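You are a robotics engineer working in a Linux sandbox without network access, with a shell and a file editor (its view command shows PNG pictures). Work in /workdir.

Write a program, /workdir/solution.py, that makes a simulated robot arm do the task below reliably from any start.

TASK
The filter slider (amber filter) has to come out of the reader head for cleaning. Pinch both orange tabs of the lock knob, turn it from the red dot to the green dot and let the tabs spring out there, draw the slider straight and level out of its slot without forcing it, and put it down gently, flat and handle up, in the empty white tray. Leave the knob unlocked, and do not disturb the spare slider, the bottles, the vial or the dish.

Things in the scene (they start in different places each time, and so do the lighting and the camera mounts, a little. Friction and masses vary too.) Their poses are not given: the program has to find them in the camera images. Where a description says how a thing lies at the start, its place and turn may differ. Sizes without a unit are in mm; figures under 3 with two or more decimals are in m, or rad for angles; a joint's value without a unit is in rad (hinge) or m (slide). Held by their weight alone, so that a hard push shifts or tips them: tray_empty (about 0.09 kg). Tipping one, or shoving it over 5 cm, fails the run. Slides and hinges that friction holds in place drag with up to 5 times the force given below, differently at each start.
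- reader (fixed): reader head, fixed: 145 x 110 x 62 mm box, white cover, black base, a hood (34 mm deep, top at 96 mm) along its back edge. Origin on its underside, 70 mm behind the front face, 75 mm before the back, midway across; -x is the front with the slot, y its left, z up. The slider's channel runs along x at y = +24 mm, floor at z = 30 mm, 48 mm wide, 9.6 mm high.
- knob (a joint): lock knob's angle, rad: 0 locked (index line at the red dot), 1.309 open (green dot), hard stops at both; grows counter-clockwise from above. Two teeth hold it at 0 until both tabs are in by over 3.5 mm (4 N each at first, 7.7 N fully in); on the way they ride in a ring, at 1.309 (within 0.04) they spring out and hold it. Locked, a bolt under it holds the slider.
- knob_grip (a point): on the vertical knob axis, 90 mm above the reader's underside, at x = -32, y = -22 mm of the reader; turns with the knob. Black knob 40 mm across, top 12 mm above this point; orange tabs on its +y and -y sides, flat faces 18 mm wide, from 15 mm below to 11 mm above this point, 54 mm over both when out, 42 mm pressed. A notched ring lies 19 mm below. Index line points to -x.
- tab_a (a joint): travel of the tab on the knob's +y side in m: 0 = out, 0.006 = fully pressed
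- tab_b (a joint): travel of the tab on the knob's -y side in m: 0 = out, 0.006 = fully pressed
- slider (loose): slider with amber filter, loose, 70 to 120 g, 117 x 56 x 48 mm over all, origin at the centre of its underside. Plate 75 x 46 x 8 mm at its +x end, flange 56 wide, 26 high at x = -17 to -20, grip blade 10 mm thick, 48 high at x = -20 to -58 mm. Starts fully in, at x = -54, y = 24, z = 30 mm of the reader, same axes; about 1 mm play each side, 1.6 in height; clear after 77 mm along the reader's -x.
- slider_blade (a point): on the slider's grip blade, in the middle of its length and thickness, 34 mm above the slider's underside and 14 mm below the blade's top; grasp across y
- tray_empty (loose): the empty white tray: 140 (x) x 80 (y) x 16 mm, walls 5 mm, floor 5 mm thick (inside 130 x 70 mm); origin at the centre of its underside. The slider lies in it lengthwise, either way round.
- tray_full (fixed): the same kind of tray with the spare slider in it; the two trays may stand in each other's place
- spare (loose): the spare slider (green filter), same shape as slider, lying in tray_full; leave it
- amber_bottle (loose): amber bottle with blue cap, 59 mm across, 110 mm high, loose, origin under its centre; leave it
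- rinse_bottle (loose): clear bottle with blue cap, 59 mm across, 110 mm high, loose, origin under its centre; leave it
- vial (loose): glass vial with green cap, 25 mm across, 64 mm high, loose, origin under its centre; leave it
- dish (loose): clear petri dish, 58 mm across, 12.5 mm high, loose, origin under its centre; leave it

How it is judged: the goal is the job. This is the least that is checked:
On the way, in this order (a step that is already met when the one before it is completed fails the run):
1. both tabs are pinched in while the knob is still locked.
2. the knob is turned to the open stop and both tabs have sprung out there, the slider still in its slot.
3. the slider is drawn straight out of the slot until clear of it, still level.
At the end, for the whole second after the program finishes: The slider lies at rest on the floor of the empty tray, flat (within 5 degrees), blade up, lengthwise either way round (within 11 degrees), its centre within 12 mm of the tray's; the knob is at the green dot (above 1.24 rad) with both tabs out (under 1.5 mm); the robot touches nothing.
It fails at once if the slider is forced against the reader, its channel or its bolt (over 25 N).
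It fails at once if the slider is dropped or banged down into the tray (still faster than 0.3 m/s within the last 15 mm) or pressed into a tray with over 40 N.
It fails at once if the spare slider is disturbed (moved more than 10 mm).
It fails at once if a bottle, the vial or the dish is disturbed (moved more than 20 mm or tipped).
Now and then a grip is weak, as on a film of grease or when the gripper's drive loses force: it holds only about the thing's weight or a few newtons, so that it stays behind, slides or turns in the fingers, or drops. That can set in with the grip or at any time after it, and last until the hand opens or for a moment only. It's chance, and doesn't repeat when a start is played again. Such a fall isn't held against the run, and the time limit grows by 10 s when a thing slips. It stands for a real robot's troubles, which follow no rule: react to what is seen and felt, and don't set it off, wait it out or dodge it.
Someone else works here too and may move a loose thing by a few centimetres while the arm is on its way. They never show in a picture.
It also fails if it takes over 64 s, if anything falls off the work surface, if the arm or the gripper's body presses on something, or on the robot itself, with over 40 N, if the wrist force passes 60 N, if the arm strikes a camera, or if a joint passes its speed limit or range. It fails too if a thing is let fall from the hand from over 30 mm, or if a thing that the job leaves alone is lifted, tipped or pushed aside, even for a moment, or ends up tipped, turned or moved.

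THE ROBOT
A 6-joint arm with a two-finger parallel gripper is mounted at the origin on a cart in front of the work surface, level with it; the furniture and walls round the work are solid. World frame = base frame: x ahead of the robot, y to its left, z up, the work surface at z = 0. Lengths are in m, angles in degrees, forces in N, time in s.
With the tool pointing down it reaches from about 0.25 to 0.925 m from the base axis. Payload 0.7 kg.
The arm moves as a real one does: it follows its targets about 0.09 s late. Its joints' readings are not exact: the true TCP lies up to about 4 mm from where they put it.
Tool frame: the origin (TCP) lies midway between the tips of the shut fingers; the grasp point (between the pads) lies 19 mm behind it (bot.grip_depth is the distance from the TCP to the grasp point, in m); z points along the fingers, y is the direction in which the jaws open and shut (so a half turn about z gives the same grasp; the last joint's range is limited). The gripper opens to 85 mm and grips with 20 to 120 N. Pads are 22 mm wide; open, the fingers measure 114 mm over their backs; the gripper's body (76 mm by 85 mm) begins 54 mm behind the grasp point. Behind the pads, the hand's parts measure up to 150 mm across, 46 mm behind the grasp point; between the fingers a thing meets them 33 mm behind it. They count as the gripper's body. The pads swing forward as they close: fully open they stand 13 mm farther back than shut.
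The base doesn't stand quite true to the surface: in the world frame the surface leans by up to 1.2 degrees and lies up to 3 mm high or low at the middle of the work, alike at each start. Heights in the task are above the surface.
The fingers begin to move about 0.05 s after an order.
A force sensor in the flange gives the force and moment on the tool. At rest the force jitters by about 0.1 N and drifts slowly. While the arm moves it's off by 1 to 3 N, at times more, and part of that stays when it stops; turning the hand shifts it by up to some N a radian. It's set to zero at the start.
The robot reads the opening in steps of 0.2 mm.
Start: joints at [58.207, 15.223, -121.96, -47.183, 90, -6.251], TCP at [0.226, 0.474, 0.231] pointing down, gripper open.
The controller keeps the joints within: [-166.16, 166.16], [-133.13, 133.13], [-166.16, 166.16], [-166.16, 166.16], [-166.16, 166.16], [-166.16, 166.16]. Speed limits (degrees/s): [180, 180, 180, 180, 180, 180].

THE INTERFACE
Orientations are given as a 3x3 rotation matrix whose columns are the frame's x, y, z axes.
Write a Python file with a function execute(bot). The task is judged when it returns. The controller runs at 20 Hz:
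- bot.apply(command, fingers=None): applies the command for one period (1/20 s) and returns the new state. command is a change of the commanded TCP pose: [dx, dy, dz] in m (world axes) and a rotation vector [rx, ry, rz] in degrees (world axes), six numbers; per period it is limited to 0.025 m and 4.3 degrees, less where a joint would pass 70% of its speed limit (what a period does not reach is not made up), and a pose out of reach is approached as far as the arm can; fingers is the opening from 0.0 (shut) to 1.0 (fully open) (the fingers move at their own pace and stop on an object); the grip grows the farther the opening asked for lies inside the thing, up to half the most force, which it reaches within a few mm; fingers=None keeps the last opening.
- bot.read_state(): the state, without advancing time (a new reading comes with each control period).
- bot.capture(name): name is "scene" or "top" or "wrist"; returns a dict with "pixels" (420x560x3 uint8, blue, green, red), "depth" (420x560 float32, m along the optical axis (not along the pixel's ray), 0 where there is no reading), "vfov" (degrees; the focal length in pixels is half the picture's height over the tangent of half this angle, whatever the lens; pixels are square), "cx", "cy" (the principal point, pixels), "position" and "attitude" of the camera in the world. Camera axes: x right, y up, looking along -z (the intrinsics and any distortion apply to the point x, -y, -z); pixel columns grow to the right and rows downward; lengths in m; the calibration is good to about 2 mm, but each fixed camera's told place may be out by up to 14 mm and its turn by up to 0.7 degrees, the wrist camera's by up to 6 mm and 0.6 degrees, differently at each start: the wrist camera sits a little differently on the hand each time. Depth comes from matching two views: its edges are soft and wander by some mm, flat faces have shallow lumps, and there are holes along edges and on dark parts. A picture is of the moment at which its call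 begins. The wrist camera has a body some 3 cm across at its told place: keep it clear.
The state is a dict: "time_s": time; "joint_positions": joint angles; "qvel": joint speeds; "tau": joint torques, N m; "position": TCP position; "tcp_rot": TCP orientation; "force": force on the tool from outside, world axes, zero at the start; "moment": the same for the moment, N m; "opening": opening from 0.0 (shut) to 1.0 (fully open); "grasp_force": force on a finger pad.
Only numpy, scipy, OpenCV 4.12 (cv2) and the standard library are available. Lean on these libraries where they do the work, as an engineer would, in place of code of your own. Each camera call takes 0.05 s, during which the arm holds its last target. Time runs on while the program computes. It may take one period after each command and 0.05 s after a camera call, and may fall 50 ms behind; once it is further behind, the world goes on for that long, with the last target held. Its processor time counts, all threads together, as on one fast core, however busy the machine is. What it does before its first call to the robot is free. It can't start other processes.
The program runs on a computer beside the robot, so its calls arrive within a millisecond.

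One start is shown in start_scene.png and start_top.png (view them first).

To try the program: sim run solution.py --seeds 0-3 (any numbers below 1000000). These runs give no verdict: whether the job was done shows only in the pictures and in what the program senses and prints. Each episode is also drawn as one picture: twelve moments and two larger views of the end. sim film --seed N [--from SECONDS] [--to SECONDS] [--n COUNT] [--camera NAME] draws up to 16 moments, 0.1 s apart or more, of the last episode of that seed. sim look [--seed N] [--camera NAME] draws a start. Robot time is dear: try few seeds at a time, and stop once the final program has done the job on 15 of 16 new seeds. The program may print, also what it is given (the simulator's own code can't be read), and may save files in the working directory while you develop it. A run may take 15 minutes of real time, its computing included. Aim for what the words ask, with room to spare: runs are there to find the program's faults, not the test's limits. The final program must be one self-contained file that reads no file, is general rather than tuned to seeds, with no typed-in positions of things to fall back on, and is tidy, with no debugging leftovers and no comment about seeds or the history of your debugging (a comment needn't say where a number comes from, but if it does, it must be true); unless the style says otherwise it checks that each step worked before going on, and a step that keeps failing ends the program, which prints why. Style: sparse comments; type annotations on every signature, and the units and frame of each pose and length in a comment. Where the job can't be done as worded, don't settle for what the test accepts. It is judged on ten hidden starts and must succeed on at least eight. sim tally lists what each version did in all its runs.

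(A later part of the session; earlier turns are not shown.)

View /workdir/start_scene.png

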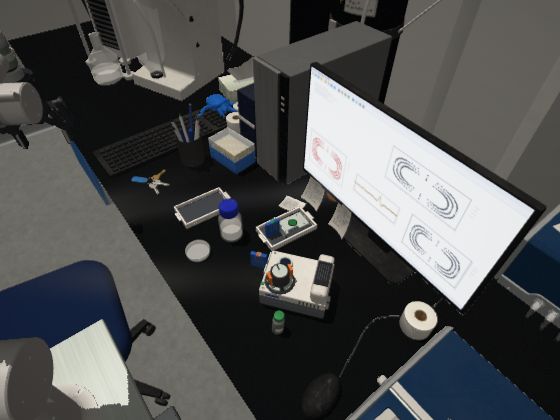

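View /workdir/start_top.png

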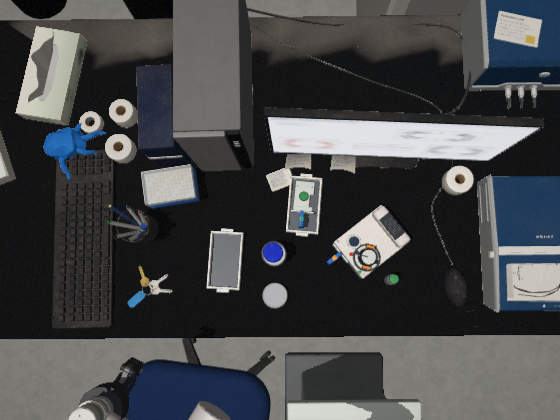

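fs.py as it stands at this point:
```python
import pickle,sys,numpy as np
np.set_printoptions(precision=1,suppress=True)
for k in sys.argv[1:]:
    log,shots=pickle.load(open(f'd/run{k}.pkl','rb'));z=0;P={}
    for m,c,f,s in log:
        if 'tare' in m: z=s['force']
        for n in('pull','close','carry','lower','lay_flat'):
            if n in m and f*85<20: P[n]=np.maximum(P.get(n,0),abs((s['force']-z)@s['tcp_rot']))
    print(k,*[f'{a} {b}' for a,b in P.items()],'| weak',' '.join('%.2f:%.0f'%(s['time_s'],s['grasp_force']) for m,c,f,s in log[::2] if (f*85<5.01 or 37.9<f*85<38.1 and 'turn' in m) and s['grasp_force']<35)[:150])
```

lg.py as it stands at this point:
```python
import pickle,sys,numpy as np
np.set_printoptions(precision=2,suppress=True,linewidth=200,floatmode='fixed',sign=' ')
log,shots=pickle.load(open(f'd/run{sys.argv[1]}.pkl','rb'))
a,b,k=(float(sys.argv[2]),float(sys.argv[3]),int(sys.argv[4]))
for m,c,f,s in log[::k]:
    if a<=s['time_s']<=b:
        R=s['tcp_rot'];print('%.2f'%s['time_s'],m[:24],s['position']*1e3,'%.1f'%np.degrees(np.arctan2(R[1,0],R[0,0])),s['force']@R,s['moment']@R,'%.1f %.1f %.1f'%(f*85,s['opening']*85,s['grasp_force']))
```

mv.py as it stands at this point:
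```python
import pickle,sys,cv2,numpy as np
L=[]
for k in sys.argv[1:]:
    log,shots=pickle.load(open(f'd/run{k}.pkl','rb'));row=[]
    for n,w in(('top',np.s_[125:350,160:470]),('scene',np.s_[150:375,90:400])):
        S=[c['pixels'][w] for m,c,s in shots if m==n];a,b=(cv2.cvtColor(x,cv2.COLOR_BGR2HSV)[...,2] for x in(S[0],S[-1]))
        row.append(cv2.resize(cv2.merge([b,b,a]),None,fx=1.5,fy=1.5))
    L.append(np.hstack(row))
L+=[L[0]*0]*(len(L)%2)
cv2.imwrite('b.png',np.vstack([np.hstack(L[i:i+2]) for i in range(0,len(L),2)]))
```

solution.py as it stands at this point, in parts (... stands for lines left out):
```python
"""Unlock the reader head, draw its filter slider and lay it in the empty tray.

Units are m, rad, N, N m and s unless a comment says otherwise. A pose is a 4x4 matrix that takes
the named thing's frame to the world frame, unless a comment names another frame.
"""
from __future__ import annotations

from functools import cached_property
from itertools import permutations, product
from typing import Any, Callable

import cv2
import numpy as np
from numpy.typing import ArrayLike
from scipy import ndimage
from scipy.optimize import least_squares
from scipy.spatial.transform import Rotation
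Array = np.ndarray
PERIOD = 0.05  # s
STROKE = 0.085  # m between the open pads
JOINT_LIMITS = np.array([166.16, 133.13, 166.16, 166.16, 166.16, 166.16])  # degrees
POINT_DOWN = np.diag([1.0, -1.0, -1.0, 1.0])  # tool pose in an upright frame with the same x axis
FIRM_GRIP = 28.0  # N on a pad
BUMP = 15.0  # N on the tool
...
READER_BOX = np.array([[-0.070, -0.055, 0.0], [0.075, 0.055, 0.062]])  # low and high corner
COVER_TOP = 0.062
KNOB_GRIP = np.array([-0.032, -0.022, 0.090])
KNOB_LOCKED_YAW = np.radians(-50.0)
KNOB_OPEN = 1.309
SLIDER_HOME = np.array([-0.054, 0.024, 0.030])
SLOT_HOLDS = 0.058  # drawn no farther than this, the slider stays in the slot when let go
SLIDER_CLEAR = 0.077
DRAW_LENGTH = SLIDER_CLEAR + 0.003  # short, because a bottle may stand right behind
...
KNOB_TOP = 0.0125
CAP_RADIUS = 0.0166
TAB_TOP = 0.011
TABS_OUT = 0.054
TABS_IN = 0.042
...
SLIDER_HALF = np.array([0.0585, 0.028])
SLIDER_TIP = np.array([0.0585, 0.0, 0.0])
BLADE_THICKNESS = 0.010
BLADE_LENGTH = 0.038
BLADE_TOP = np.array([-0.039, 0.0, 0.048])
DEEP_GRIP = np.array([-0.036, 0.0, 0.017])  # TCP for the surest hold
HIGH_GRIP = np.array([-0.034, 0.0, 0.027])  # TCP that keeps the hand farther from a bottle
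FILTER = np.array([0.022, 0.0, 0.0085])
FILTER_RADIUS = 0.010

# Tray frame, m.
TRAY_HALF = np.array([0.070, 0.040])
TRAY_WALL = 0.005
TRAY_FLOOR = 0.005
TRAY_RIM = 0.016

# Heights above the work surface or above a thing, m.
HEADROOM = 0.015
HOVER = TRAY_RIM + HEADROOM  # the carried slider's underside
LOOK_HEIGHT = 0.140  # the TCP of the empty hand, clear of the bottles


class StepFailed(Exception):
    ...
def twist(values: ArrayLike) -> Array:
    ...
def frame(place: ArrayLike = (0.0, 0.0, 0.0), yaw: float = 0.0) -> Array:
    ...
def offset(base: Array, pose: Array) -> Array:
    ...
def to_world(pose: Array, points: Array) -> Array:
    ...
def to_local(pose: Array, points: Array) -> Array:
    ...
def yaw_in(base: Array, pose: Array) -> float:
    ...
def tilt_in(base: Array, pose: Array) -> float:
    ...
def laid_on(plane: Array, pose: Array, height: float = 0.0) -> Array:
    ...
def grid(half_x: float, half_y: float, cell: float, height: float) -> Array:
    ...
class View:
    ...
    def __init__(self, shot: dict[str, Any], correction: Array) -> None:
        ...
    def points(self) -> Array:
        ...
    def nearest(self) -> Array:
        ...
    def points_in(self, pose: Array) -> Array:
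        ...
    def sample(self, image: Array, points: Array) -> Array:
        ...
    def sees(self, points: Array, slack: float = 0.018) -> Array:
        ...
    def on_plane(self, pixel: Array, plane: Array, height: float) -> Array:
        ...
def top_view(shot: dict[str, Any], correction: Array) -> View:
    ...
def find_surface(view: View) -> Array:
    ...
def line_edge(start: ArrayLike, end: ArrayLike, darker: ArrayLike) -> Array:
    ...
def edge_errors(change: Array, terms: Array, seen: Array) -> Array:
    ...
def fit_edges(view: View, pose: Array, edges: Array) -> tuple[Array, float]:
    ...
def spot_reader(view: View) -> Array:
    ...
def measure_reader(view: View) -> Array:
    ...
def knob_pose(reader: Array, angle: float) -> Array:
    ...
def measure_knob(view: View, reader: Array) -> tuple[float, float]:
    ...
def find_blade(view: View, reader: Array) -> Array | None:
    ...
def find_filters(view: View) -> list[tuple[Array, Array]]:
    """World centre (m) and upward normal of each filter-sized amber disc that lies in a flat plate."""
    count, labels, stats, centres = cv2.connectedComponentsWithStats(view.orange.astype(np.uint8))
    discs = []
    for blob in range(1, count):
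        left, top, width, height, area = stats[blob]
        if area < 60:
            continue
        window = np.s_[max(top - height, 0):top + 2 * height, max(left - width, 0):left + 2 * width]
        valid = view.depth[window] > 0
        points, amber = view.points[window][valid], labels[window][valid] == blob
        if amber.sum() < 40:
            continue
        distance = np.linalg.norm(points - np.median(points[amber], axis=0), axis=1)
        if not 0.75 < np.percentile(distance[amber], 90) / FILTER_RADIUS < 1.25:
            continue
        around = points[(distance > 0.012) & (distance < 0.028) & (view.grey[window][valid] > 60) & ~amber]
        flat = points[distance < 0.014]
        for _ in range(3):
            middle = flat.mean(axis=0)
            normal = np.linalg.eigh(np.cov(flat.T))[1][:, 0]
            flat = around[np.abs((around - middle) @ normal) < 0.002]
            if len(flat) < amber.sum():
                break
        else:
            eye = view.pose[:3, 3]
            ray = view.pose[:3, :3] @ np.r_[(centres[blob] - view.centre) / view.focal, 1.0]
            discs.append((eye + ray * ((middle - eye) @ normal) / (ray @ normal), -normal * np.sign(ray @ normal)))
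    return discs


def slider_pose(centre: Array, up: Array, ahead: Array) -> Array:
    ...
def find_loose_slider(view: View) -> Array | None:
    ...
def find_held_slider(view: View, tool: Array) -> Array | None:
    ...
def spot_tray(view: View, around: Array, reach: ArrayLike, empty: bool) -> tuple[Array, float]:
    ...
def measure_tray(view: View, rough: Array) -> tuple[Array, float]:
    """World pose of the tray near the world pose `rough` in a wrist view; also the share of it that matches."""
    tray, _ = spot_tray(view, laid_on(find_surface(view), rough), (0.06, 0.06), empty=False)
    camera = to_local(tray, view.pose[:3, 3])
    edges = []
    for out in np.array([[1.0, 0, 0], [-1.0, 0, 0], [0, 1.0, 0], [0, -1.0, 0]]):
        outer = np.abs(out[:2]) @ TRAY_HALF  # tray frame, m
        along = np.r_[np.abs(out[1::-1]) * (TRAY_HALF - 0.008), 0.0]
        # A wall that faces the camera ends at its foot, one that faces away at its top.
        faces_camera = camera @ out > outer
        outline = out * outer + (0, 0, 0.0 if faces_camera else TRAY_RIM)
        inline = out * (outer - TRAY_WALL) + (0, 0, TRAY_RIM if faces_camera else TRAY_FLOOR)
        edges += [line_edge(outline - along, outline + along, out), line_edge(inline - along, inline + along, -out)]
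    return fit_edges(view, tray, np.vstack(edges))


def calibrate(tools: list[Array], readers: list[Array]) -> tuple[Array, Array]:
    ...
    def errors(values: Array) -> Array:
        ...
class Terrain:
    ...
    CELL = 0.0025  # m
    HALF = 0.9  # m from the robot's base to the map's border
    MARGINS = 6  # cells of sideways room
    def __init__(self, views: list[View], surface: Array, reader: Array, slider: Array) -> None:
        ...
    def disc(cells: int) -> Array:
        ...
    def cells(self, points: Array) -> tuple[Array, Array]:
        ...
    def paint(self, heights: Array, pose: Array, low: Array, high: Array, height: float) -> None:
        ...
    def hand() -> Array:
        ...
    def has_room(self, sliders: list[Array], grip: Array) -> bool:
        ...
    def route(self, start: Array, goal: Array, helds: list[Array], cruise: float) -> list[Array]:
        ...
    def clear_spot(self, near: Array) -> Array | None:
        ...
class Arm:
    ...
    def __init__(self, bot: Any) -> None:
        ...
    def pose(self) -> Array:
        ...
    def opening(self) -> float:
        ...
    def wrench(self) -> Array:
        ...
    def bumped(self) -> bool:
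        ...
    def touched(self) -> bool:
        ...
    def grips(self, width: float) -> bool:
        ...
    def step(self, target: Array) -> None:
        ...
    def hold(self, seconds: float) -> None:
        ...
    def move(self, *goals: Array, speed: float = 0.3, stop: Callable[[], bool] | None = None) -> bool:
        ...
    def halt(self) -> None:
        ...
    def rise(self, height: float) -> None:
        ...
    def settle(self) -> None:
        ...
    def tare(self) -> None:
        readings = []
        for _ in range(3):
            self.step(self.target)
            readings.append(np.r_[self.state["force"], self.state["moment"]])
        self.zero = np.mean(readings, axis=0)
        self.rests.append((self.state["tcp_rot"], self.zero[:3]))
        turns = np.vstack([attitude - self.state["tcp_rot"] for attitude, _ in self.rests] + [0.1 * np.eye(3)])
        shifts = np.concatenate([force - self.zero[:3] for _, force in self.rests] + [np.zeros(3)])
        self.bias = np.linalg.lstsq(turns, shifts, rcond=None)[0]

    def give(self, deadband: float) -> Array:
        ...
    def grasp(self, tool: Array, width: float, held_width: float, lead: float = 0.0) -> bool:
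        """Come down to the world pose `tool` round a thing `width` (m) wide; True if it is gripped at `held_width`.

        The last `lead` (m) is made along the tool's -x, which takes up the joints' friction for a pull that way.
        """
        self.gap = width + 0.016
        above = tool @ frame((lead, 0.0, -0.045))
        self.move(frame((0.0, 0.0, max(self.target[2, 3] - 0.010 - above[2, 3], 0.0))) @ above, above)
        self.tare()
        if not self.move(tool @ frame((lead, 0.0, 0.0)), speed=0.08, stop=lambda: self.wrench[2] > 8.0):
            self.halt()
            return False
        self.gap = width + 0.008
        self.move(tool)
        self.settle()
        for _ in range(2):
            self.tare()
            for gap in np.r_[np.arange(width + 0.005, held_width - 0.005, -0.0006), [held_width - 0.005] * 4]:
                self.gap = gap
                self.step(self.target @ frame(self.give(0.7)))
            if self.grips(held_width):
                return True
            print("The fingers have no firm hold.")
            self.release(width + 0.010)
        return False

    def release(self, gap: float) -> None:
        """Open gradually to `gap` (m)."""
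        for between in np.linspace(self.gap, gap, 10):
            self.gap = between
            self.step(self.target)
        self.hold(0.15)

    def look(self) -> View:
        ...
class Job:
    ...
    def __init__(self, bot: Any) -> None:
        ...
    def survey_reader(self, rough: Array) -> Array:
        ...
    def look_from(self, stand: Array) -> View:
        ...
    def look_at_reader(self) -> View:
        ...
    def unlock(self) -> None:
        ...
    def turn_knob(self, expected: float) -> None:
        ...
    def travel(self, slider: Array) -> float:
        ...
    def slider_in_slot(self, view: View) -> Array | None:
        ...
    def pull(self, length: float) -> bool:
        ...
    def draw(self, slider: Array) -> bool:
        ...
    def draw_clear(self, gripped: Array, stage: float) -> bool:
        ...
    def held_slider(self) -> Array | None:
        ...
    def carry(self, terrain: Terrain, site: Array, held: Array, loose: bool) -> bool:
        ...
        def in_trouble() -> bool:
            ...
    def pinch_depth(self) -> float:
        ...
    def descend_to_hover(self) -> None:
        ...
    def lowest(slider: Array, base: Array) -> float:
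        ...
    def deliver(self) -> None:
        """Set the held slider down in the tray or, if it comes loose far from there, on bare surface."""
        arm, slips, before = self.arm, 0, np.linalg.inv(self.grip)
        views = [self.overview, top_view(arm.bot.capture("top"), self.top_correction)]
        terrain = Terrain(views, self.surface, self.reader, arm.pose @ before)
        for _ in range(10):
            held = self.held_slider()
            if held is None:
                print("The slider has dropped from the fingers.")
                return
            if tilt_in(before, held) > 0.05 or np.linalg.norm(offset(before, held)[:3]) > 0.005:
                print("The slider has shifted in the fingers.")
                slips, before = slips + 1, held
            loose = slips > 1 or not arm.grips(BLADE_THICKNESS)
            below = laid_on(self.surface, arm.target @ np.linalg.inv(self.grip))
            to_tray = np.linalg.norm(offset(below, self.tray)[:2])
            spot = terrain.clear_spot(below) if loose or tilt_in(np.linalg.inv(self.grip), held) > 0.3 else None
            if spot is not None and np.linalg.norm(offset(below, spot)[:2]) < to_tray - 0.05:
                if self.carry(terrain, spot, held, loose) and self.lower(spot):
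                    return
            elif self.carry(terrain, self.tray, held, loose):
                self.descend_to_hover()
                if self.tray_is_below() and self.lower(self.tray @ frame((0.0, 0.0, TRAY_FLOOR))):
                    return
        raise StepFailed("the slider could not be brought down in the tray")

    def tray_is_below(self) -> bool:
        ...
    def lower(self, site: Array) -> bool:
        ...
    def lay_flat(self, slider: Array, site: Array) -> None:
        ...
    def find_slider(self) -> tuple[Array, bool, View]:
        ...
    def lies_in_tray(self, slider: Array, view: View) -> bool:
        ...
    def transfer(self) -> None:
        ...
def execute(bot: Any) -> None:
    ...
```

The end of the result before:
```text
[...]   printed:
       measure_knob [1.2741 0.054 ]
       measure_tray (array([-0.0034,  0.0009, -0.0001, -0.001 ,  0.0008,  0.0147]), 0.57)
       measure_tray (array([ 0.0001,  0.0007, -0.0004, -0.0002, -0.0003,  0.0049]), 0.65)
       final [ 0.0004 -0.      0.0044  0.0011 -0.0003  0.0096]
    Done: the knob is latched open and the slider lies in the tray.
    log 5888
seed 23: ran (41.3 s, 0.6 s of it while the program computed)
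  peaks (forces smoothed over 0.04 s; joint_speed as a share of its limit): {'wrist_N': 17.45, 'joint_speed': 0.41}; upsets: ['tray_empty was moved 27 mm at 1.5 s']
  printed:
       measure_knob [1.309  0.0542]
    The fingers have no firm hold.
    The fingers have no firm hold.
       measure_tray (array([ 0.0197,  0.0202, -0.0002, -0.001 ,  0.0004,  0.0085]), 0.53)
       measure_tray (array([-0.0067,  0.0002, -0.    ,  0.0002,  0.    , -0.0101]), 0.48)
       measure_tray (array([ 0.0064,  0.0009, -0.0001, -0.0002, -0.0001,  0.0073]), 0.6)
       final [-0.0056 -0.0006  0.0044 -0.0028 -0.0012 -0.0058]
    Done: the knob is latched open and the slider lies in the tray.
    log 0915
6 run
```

```bash
cd /workdir; python3 fs.py 2034 3499 4150 7650 5888 0915; python3 lg.py 0915 18.5 24 3 | cut -c1-32,85-; python3 - <<'E'
import pickle,numpy as np,cv2
L=[]
for k in('4150','0915','3499'):
    log,shots=pickle.load(open(f'd/run{k}.pkl','rb'));z=0;P=[]
    for m,c,f,s in log:
        if 'tare' in m: z=s['force']
        P.append((np.linalg.norm(s['force']-z),s['time_s'],m,(s['force']-z)@s['tcp_rot']))
    print(k,*sorted(P,key=lambda p:-p[0])[:3],sep='\n')
    t=[s['time_s'] for m,c,f,s in log if 'lower' in m][0]
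    W=[c['pixels'] for n,c,s in shots if n=='wrist' and s['time_s']<t][-1:]+[c['pixels'] for n,c,s in shots if n=='wrist'][-2:]
    L.append(np.hstack(W))
cv2.imwrite('a.png',np.vstack(L))
E
python3 mv.py 2034 3499 4150 7650 5888 0915
```

View /workdir/a.png

View /workdir/b.png

```text
2034 pull [1.7 1.6 2. ] carry [2.6 4.1 3. ] lower [1.3 1.6 9.3] | weak 
3499 pull [1.9 1.1 2.9] carry [2.3 3.4 4.3] lower [2.  1.7 6.2] | weak 
4150 pull [2.1 0.9 2.7] carry [2.  2.2 3.6] lower [1.7 1.4 7.3] | weak 
7650 pull [2.  1.3 2. ] carry [3.4 2.9 3. ] lower [1.9 1.4 8.2] | weak 
5888 pull [1.9 0.9 2.2] carry [2.3 3.  3.6] lower [1.4 2.  8.7] | weak 
0915 pull [1.5 1.5 2.2] carry [5.6 3.4 3.8] lower [2.4 1.1 9.5] | weak 18.77:21 18.88:11 18.98:10 20.68:4 20.77:4
18.52 grasp<transfer [ 486.26   3  0.07] 7.8 9.2 31.9
18.68 grasp<transfer [ 486.32   4  0.07] 6.0 8.2 59.5
18.82 grasp<transfer [ 486.38   1  0.09] 5.0 9.6 11.5
18.98 release<grasp<transfer [ 4.04 -0.02  0.08] 5.0 9.6 10.5
19.12 release<grasp<transfer [ 4.05 -0.00  0.08] 10.0 9.2 33.1
19.27 release<grasp<transfer [ 4.05 -0.01  0.08] 15.0 13.2 0.0
19.43 release<grasp<transfer [ 4.05 -0.01  0.07] 20.0 18.3 0.0
19.57 hold<release<grasp [ 486.4-0.01  0.09] 20.0 20.0 0.0
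19.73 tare<grasp<transfer [ 486. -0.00  0.09] 20.0 20.0 0.0
19.88 grasp<transfer [ 486.44   1  0.08] 13.8 14.3 0.0
20.02 grasp<transfer [ 486.44   1  0.08] 12.0 12.7 0.0
20.18 grasp<transfer [ 486.44   1  0.09] 10.2 10.8 0.0
20.32 grasp<transfer [ 486.47   5  0.08] 8.4 9.4 19.4
20.48 grasp<transfer [ 486.51   1  0.09] 6.6 8.5 55.9
20.62 grasp<transfer [ 486.49   2  0.08] 5.0 9.4 19.9
20.77 grasp<transfer [ 486.51   0  0.07] 5.0 9.9 3.6
20.93 release<grasp<transfer [ 4.08  0.01  0.09] 8.3 9.9 3.5
21.07 release<grasp<transfer [ 4.08  0.00  0.08] 13.3 11.5 0.0
21.23 release<grasp<transfer [ 4.09 -0.00  0.08] 18.3 16.7 0.0
21.38 hold<release<grasp [ 486.5-0.00  0.08] 20.0 20.0 0.0
21.52 release<transfer [ 486.53 .00  0.07] 20.2 20.0 0.0
21.68 release<transfer [ 486.53 .01  0.09] 20.9 20.7 0.0
21.82 release<transfer [ 486.53 .01  0.08] 21.6 21.4 0.0
21.98 hold<release<transfer [ 4809 -0.01  0.08] 22.0 22.1 0.0
22.12 move<rise<look_from [ 486.  0.01  0.09] 22.0 22.1 0.0
22.27 move<rise<look_from [ 485. -0.00  0.06] 22.0 22.1 0.0
22.43 move<rise<look_from [ 483. -0.01  0.05] 22.0 22.1 0.0
22.57 move<rise<look_from [ 483..03 -0.00  0.08] 22.0 22.1 0.0
22.73 move<rise<look_from [ 484. -0.01  0.04] 22.0 22.1 0.0
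22.88 move<rise<look_from [ 484. -0.01  0.06] 22.0 22.1 0.0
23.02 move<look_from<find_slid [ 0.02  0.01  0.07] 22.0 22.1 0.0
23.18 move<look_from<find_slid [ 0.02  0.00  0.07] 22.0 22.1 0.0
23.32 move<look_from<find_slid [ 0.03 -0.02  0.10] 22.0 22.1 0.0
23.48 hold<look_from<find_slid [ 0.05 -0.04  0.07] 22.0 22.1 0.0
23.62 hold<look_from<find_slid [ 0.06 -0.01  0.09] 22.0 22.1 0.0
23.82 move<grasp<transfer [ 466. -0.02  0.08] 26.0 25.8 0.0
23.98 move<grasp<transfer [ 467..02 -0.07  0.08] 26.0 26.1 0.0
4150
(np.float64(28.356237548383348), 13.2833, 'release<unlock', array([11.31228321, -2.49958416, 25.88166408]))
(np.float64(15.484355714000737), 13.3333, 'release<unlock', array([ 4.53421196, -1.25168344, 14.75260934]))
(np.float64(13.085247944647037), 13.2333, 'release<unlock', array([ 4.12333456,  0.10387131, 12.41817364]))
0915
(np.float64(26.88384888861732), 13.225, 'release<unlock', array([13.46171831,  1.0163332 , 23.24845238]))
(np.float64(16.483468508764247), 13.275, 'release<unlock', array([ 8.58856351, -0.11707594, 14.06867457]))
(np.float64(13.352043226761603), 10.325, 'turn_knob<unlock', array([ -0.58936238, -11.62399726,   6.54311837]))
3499
(np.float64(27.90323131851019), 13.1833, 'release<unlock', array([ 1.85564053,  2.37316381, 27.74013356]))
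(np.float64(13.324412743818147), 13.2333, 'release<unlock', array([-1.00979189,  1.09291841, 13.24106584]))
(np.float64(11.98252867859656), 10.0833, 'turn_knob<unlock', array([  2.94462382, -10.73898572,   4.42542311]))
```

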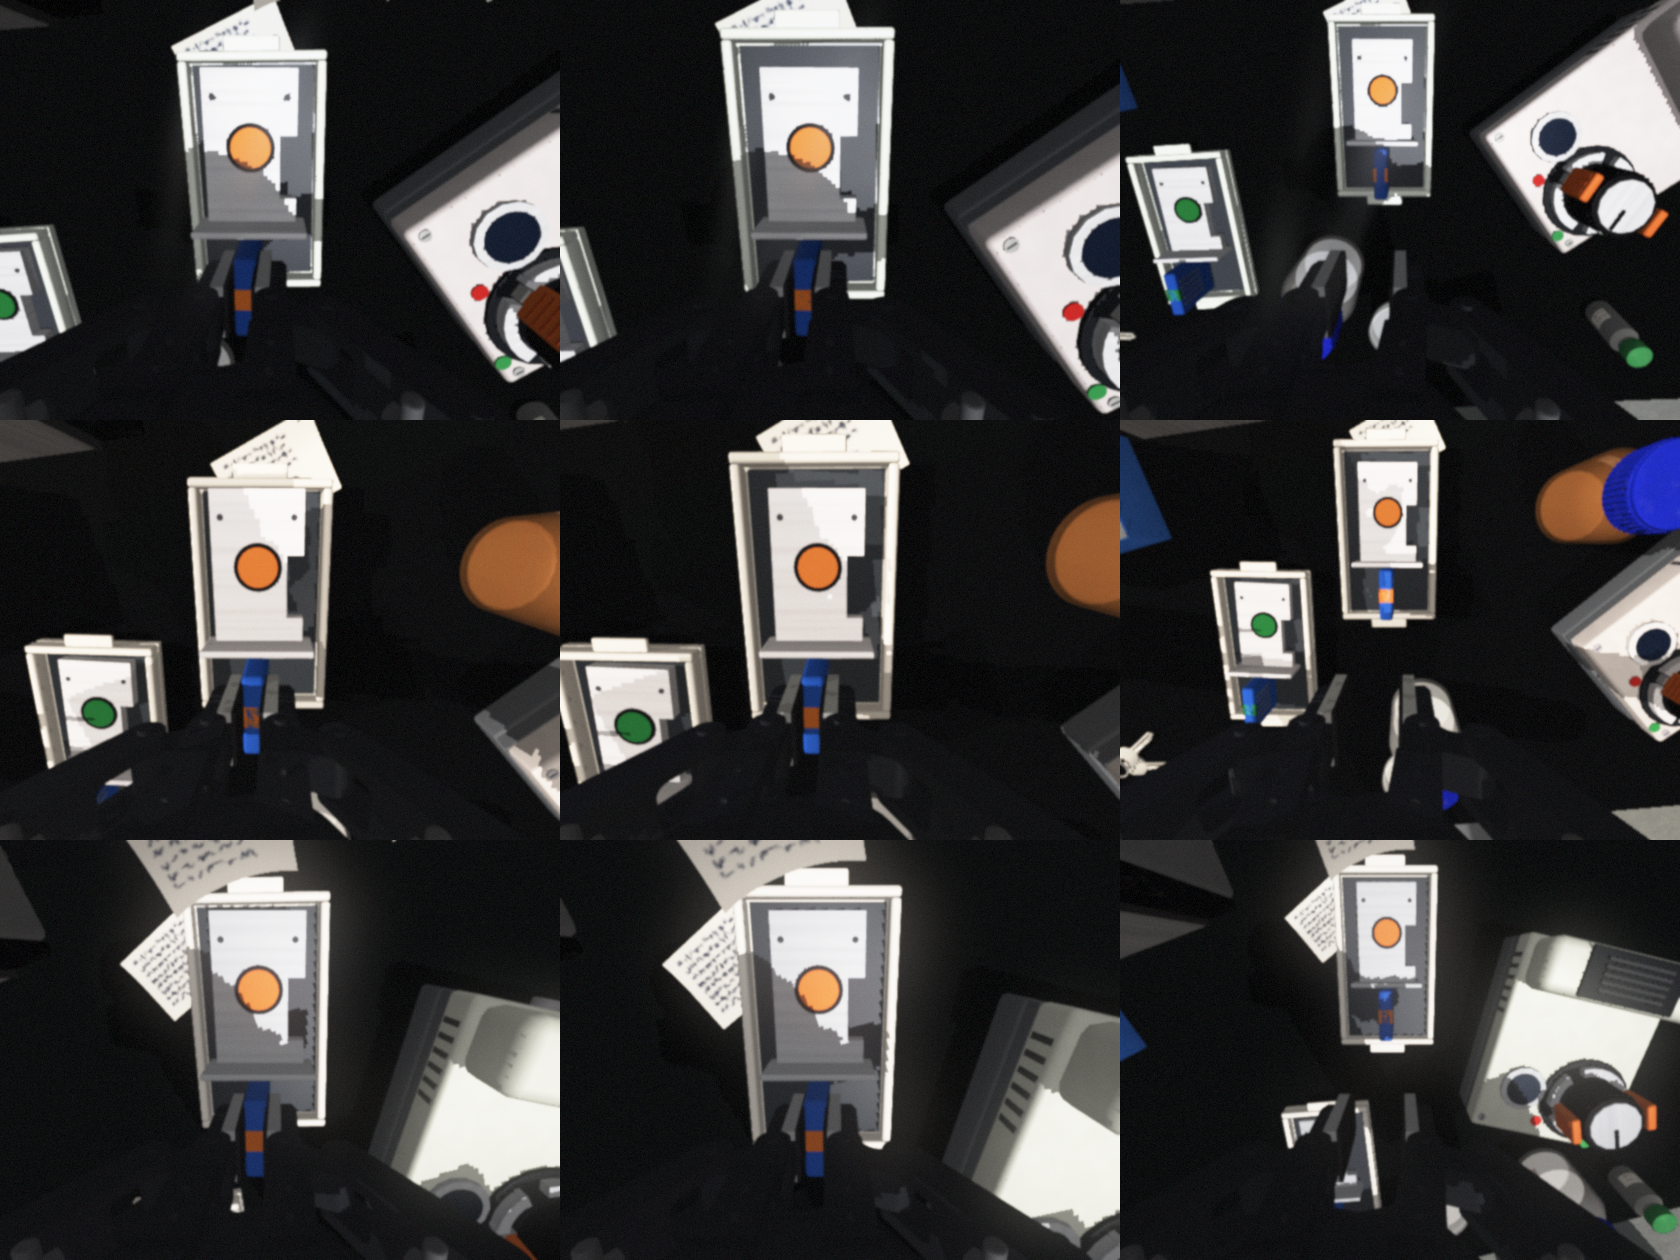

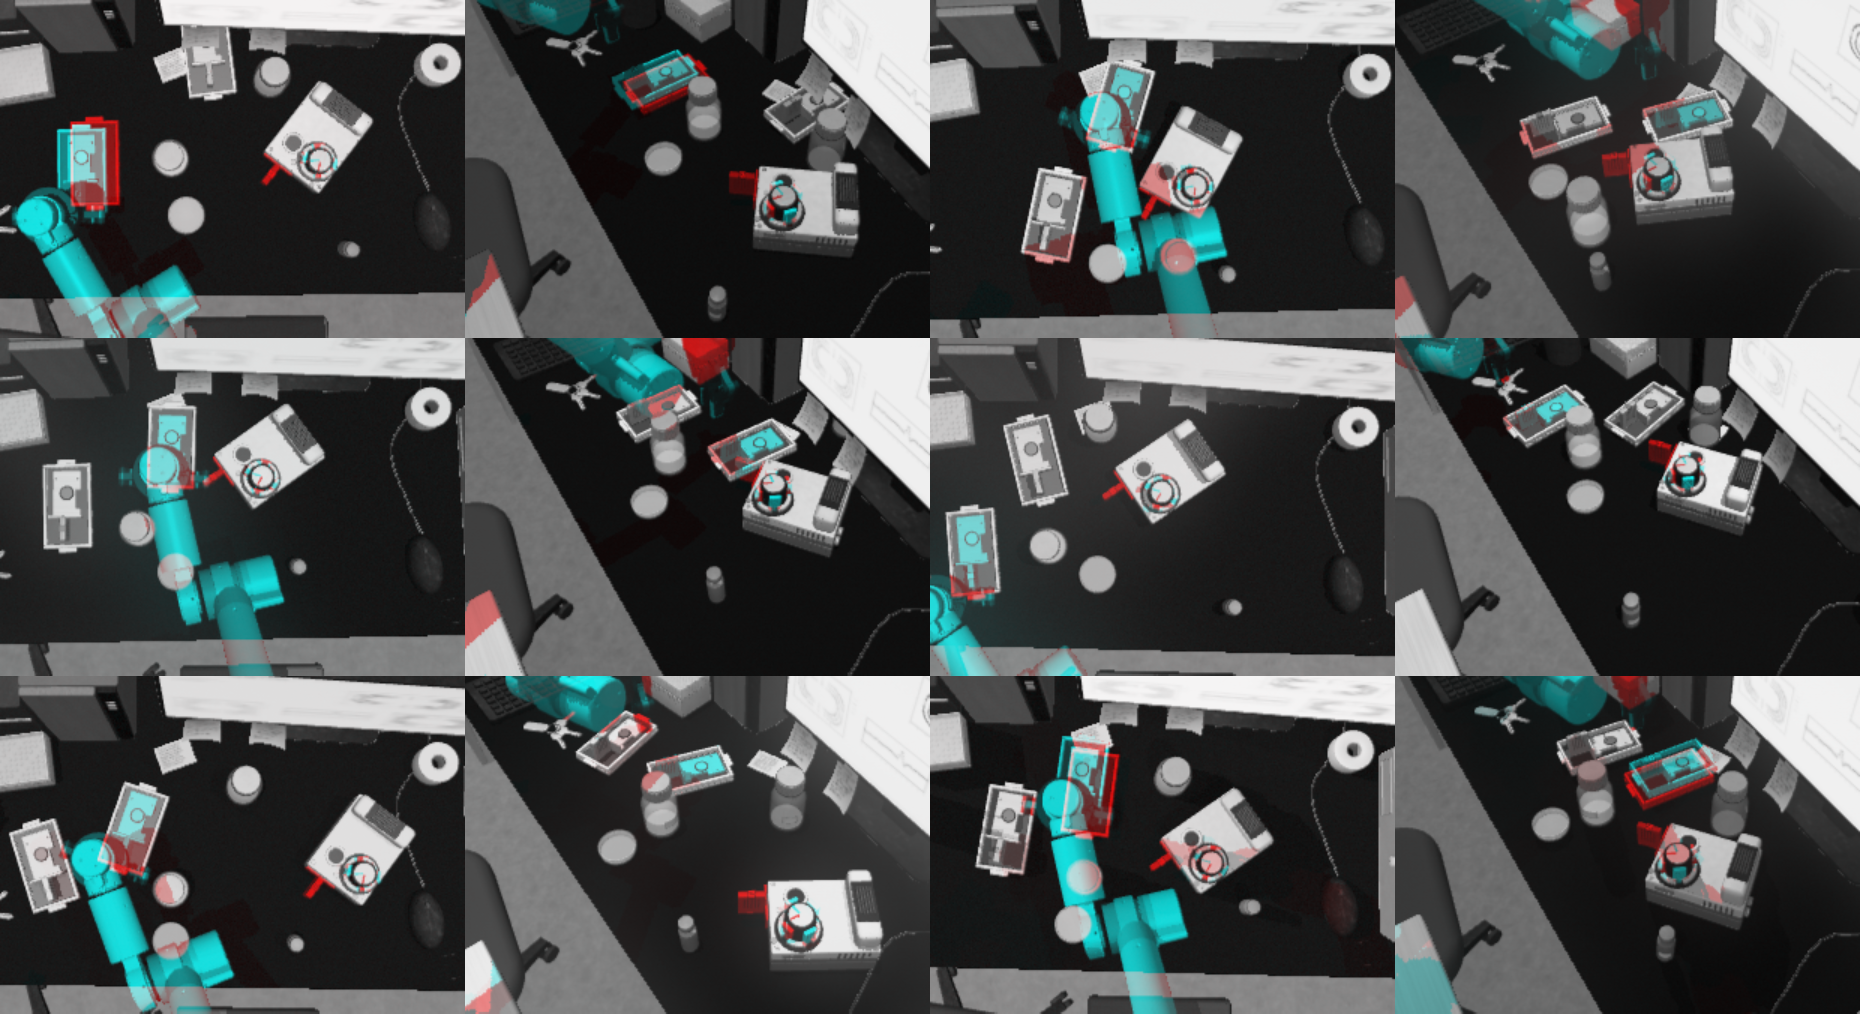

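```bash
cd /workdir; python3 - <<'E'
s=open('solution.py').read()
def rep(a,b):
    global s
    assert s.count(a)==1,(s.count(a),a); s=s.replace(a,b)
rep("from functools import","from copy import copy\nfrom functools import")
rep('''    tray, _ = spot_tray(view, laid_on(find_surface(view), rough), (0.06, 0.06), empty=False)
''','''    rough = laid_on(find_surface(view), rough)
    raised = copy(view)  # flat bright things, such as paper next to the rim, are blacked out
    raised.grey = np.where(view.points_in(rough)[..., 2] < TRAY_FLOOR + 0.002, 0, view.grey)
    tray, _ = spot_tray(raised, rough, (0.06, 0.06), empty=False)
''')
rep('''            elif self.carry(terrain, self.tray, held, loose):''','''            elif self.carry(terrain, self.tray @ frame((-TRAY_STANDOFF, 0.0, 0.0)), held, loose):''')
rep("TRAY_RIM = 0.016\n","TRAY_RIM = 0.016\nTRAY_STANDOFF = 0.012  # the slider hovers this far back, so that the tray's far end shows\n")
rep("held_width - 0.005, -0.0006), [held_width - 0.005] * 4]","held_width - 0.004, -0.0006), [held_width - 0.004] * 6]")
rep('''        """Open gradually to `gap` (m)."""
        for between in np.linspace(self.gap, gap, 10):
            self.gap = between
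            self.step(self.target)
        self.hold(0.15)
''','''        """Ease off the grip, then open to `gap` (m)."""
        while self.gap < gap:
            squeezing = self.state["grasp_force"] > 9.0
            self.gap = min(self.gap + (0.0005 if squeezing else 0.003), gap)
            self.step(self.target @ frame(self.give(3.0)))
        self.hold(0.15)
''')
rep("        for _ in range(2):\n            self.tare()","        for _ in range(3):\n            self.tare()")
open('solution.py','w').write(s)
E
sed -i 's/f\*85<5.01/f*85<6.01/' fs.py
cat > t7.py <<'E'
from solution import *
import pickle,glob
np.set_printoptions(precision=1,suppress=True,linewidth=170)
for f in sorted(glob.glob('d/run*.pkl')):
    log,shots=pickle.load(open(f,'rb'))
    T=[s['time_s'] for m,c,_,s in log if 'lower' in m]
    if not T: continue
    W=[(c,s) for n,c,s in shots if n=='wrist' and s['time_s']<T[0]+3]
    c,s=W[-1];P=frame(s['position']);P[:3,:3]=s['tcp_rot'];tr,sh=measure_tray(View(c,np.eye(4)),P@POINT_DOWN@frame((.035,0,0)))
    print(f[5:9],round(sh,2),end=' | ')
    for c,s in W[-8:-1]:
        t,sh=measure_tray(View(c,np.eye(4)),tr@frame((.01,.01,0)));print(offset(tr,t)[:2]*1e3,round(sh,2),end=' ')
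    print()
E
python3 t7.py
```

```text
0915 0.73 | [-0.6 -0.4] 0.55 [-0.7 -0.4] 0.55 [-0.5 -0.2] 0.67 [-7.5 -0.3] 0.55 [-3.1 -0.2] 0.55 [-3.1 -0.2] 0.56 [-2.9 -0.2] 0.55 
1806 0.73 | [-0.1  0. ] 0.53 [-0.1 -0.2] 0.55 [-0.1 -0.2] 0.54 [-0.1 -0.2] 0.56 [2.9 0.3] 0.62 [1.3 0.2] 0.56 [0.9 0.2] 0.57 
2034 0.55 | [-1.4 -0.4] 0.42 [-1.4 -0.4] 0.41 [-1.4 -0.3] 0.41 [-1.4 -0.2] 0.42 [-1.8  0.3] 0.48 [-2.1  0.3] 0.47 [-0.5  0.3] 0.52 
3499 0.6 | [1.1 0.7] 0.31 [0.9 0.3] 0.36 [-2.2  0.1] 0.4 [0.2 0.3] 0.72 [0.4 0.2] 0.65 [0.1 0.2] 0.69 [0.1 0.2] 0.69 
3834 0.61 | [0.5 0.5] 0.35 [-0.2  0.7] 0.42 [-0.8  0.5] 0.5 [-1.4  0. ] 0.6 [-0.4 -0.2] 0.45 [-0.4 -0.3] 0.44 [-0.2 -0.1] 0.6 
4143 0.6 | [-0.6  2.4] 0.22 [-0.6  1.7] 0.31 [-0.8  1.2] 0.39 [1.7 0.6] 0.55 [-0.3  0.3] 0.45 [-0.9  0.1] 0.62 [-0.9  0.1] 0.63 
4150 0.66 | [-0.4  1.7] 0.45 [-1.4  1.4] 0.47 [ 1.9 -0. ] 0.62 [1.1 0.4] 0.55 [-8.1  0.1] 0.49 [-0.4  0. ] 0.65 [-2.5  0. ] 0.65 
4361 0.78 | [-1.4  2.1] 0.36 [-1.3  2.2] 0.36 [-1.2  2.2] 0.4 [-1.1  1.4] 0.4 [0.2 0.5] 0.6 [0.3 0.4] 0.66 [0.4 0.4] 0.67 
5444 0.6 | [-0.3  0.5] 0.33 [-0.1  0.1] 0.47 [-0.1  0.1] 0.48 [-0.1  0.1] 0.48 [0.1 0. ] 0.61 [-0.1  0.1] 0.61 [0.2 0.1] 0.57 
5888 0.69 | [-2.4  4.7] 0.29 [-1.4  0.9] 0.16 [-1.5  0. ] 0.34 [-3.9 -0.1] 0.38 [-1.1 -0.1] 0.4 [-1.2 -0.1] 0.58 [-1.2 -0.1] 0.58 
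7650 0.72 | [-2.2 -0.7] 0.26 [-1.8 -0.3] 0.47 [-1.1 -0.2] 0.59 [-1.8 -0.2] 0.66 [-1.8 -0.2] 0.65 [-1.8 -0.2] 0.65 [-1.8 -0.2] 0.66 
7829 0.1 | [13.  19.5] 0.57 [14.  19.6] 0.18 [-1.2  1.9] 0.33 [-0.5  1.3] 0.56 [1.  0.9] 0.36 [0.3 0. ] 0.1 [ 0. -0.] 0.09 
9446 0.57 | [-2.6  1.5] 0.44 [-2.5  1. ] 0.73 [-1.5  0.5] 0.48 [-1.4  0.3] 0.45 [-1.5  0.1] 0.6 [-0.6  0.1] 0.65 [-0.6  0.1] 0.64
```

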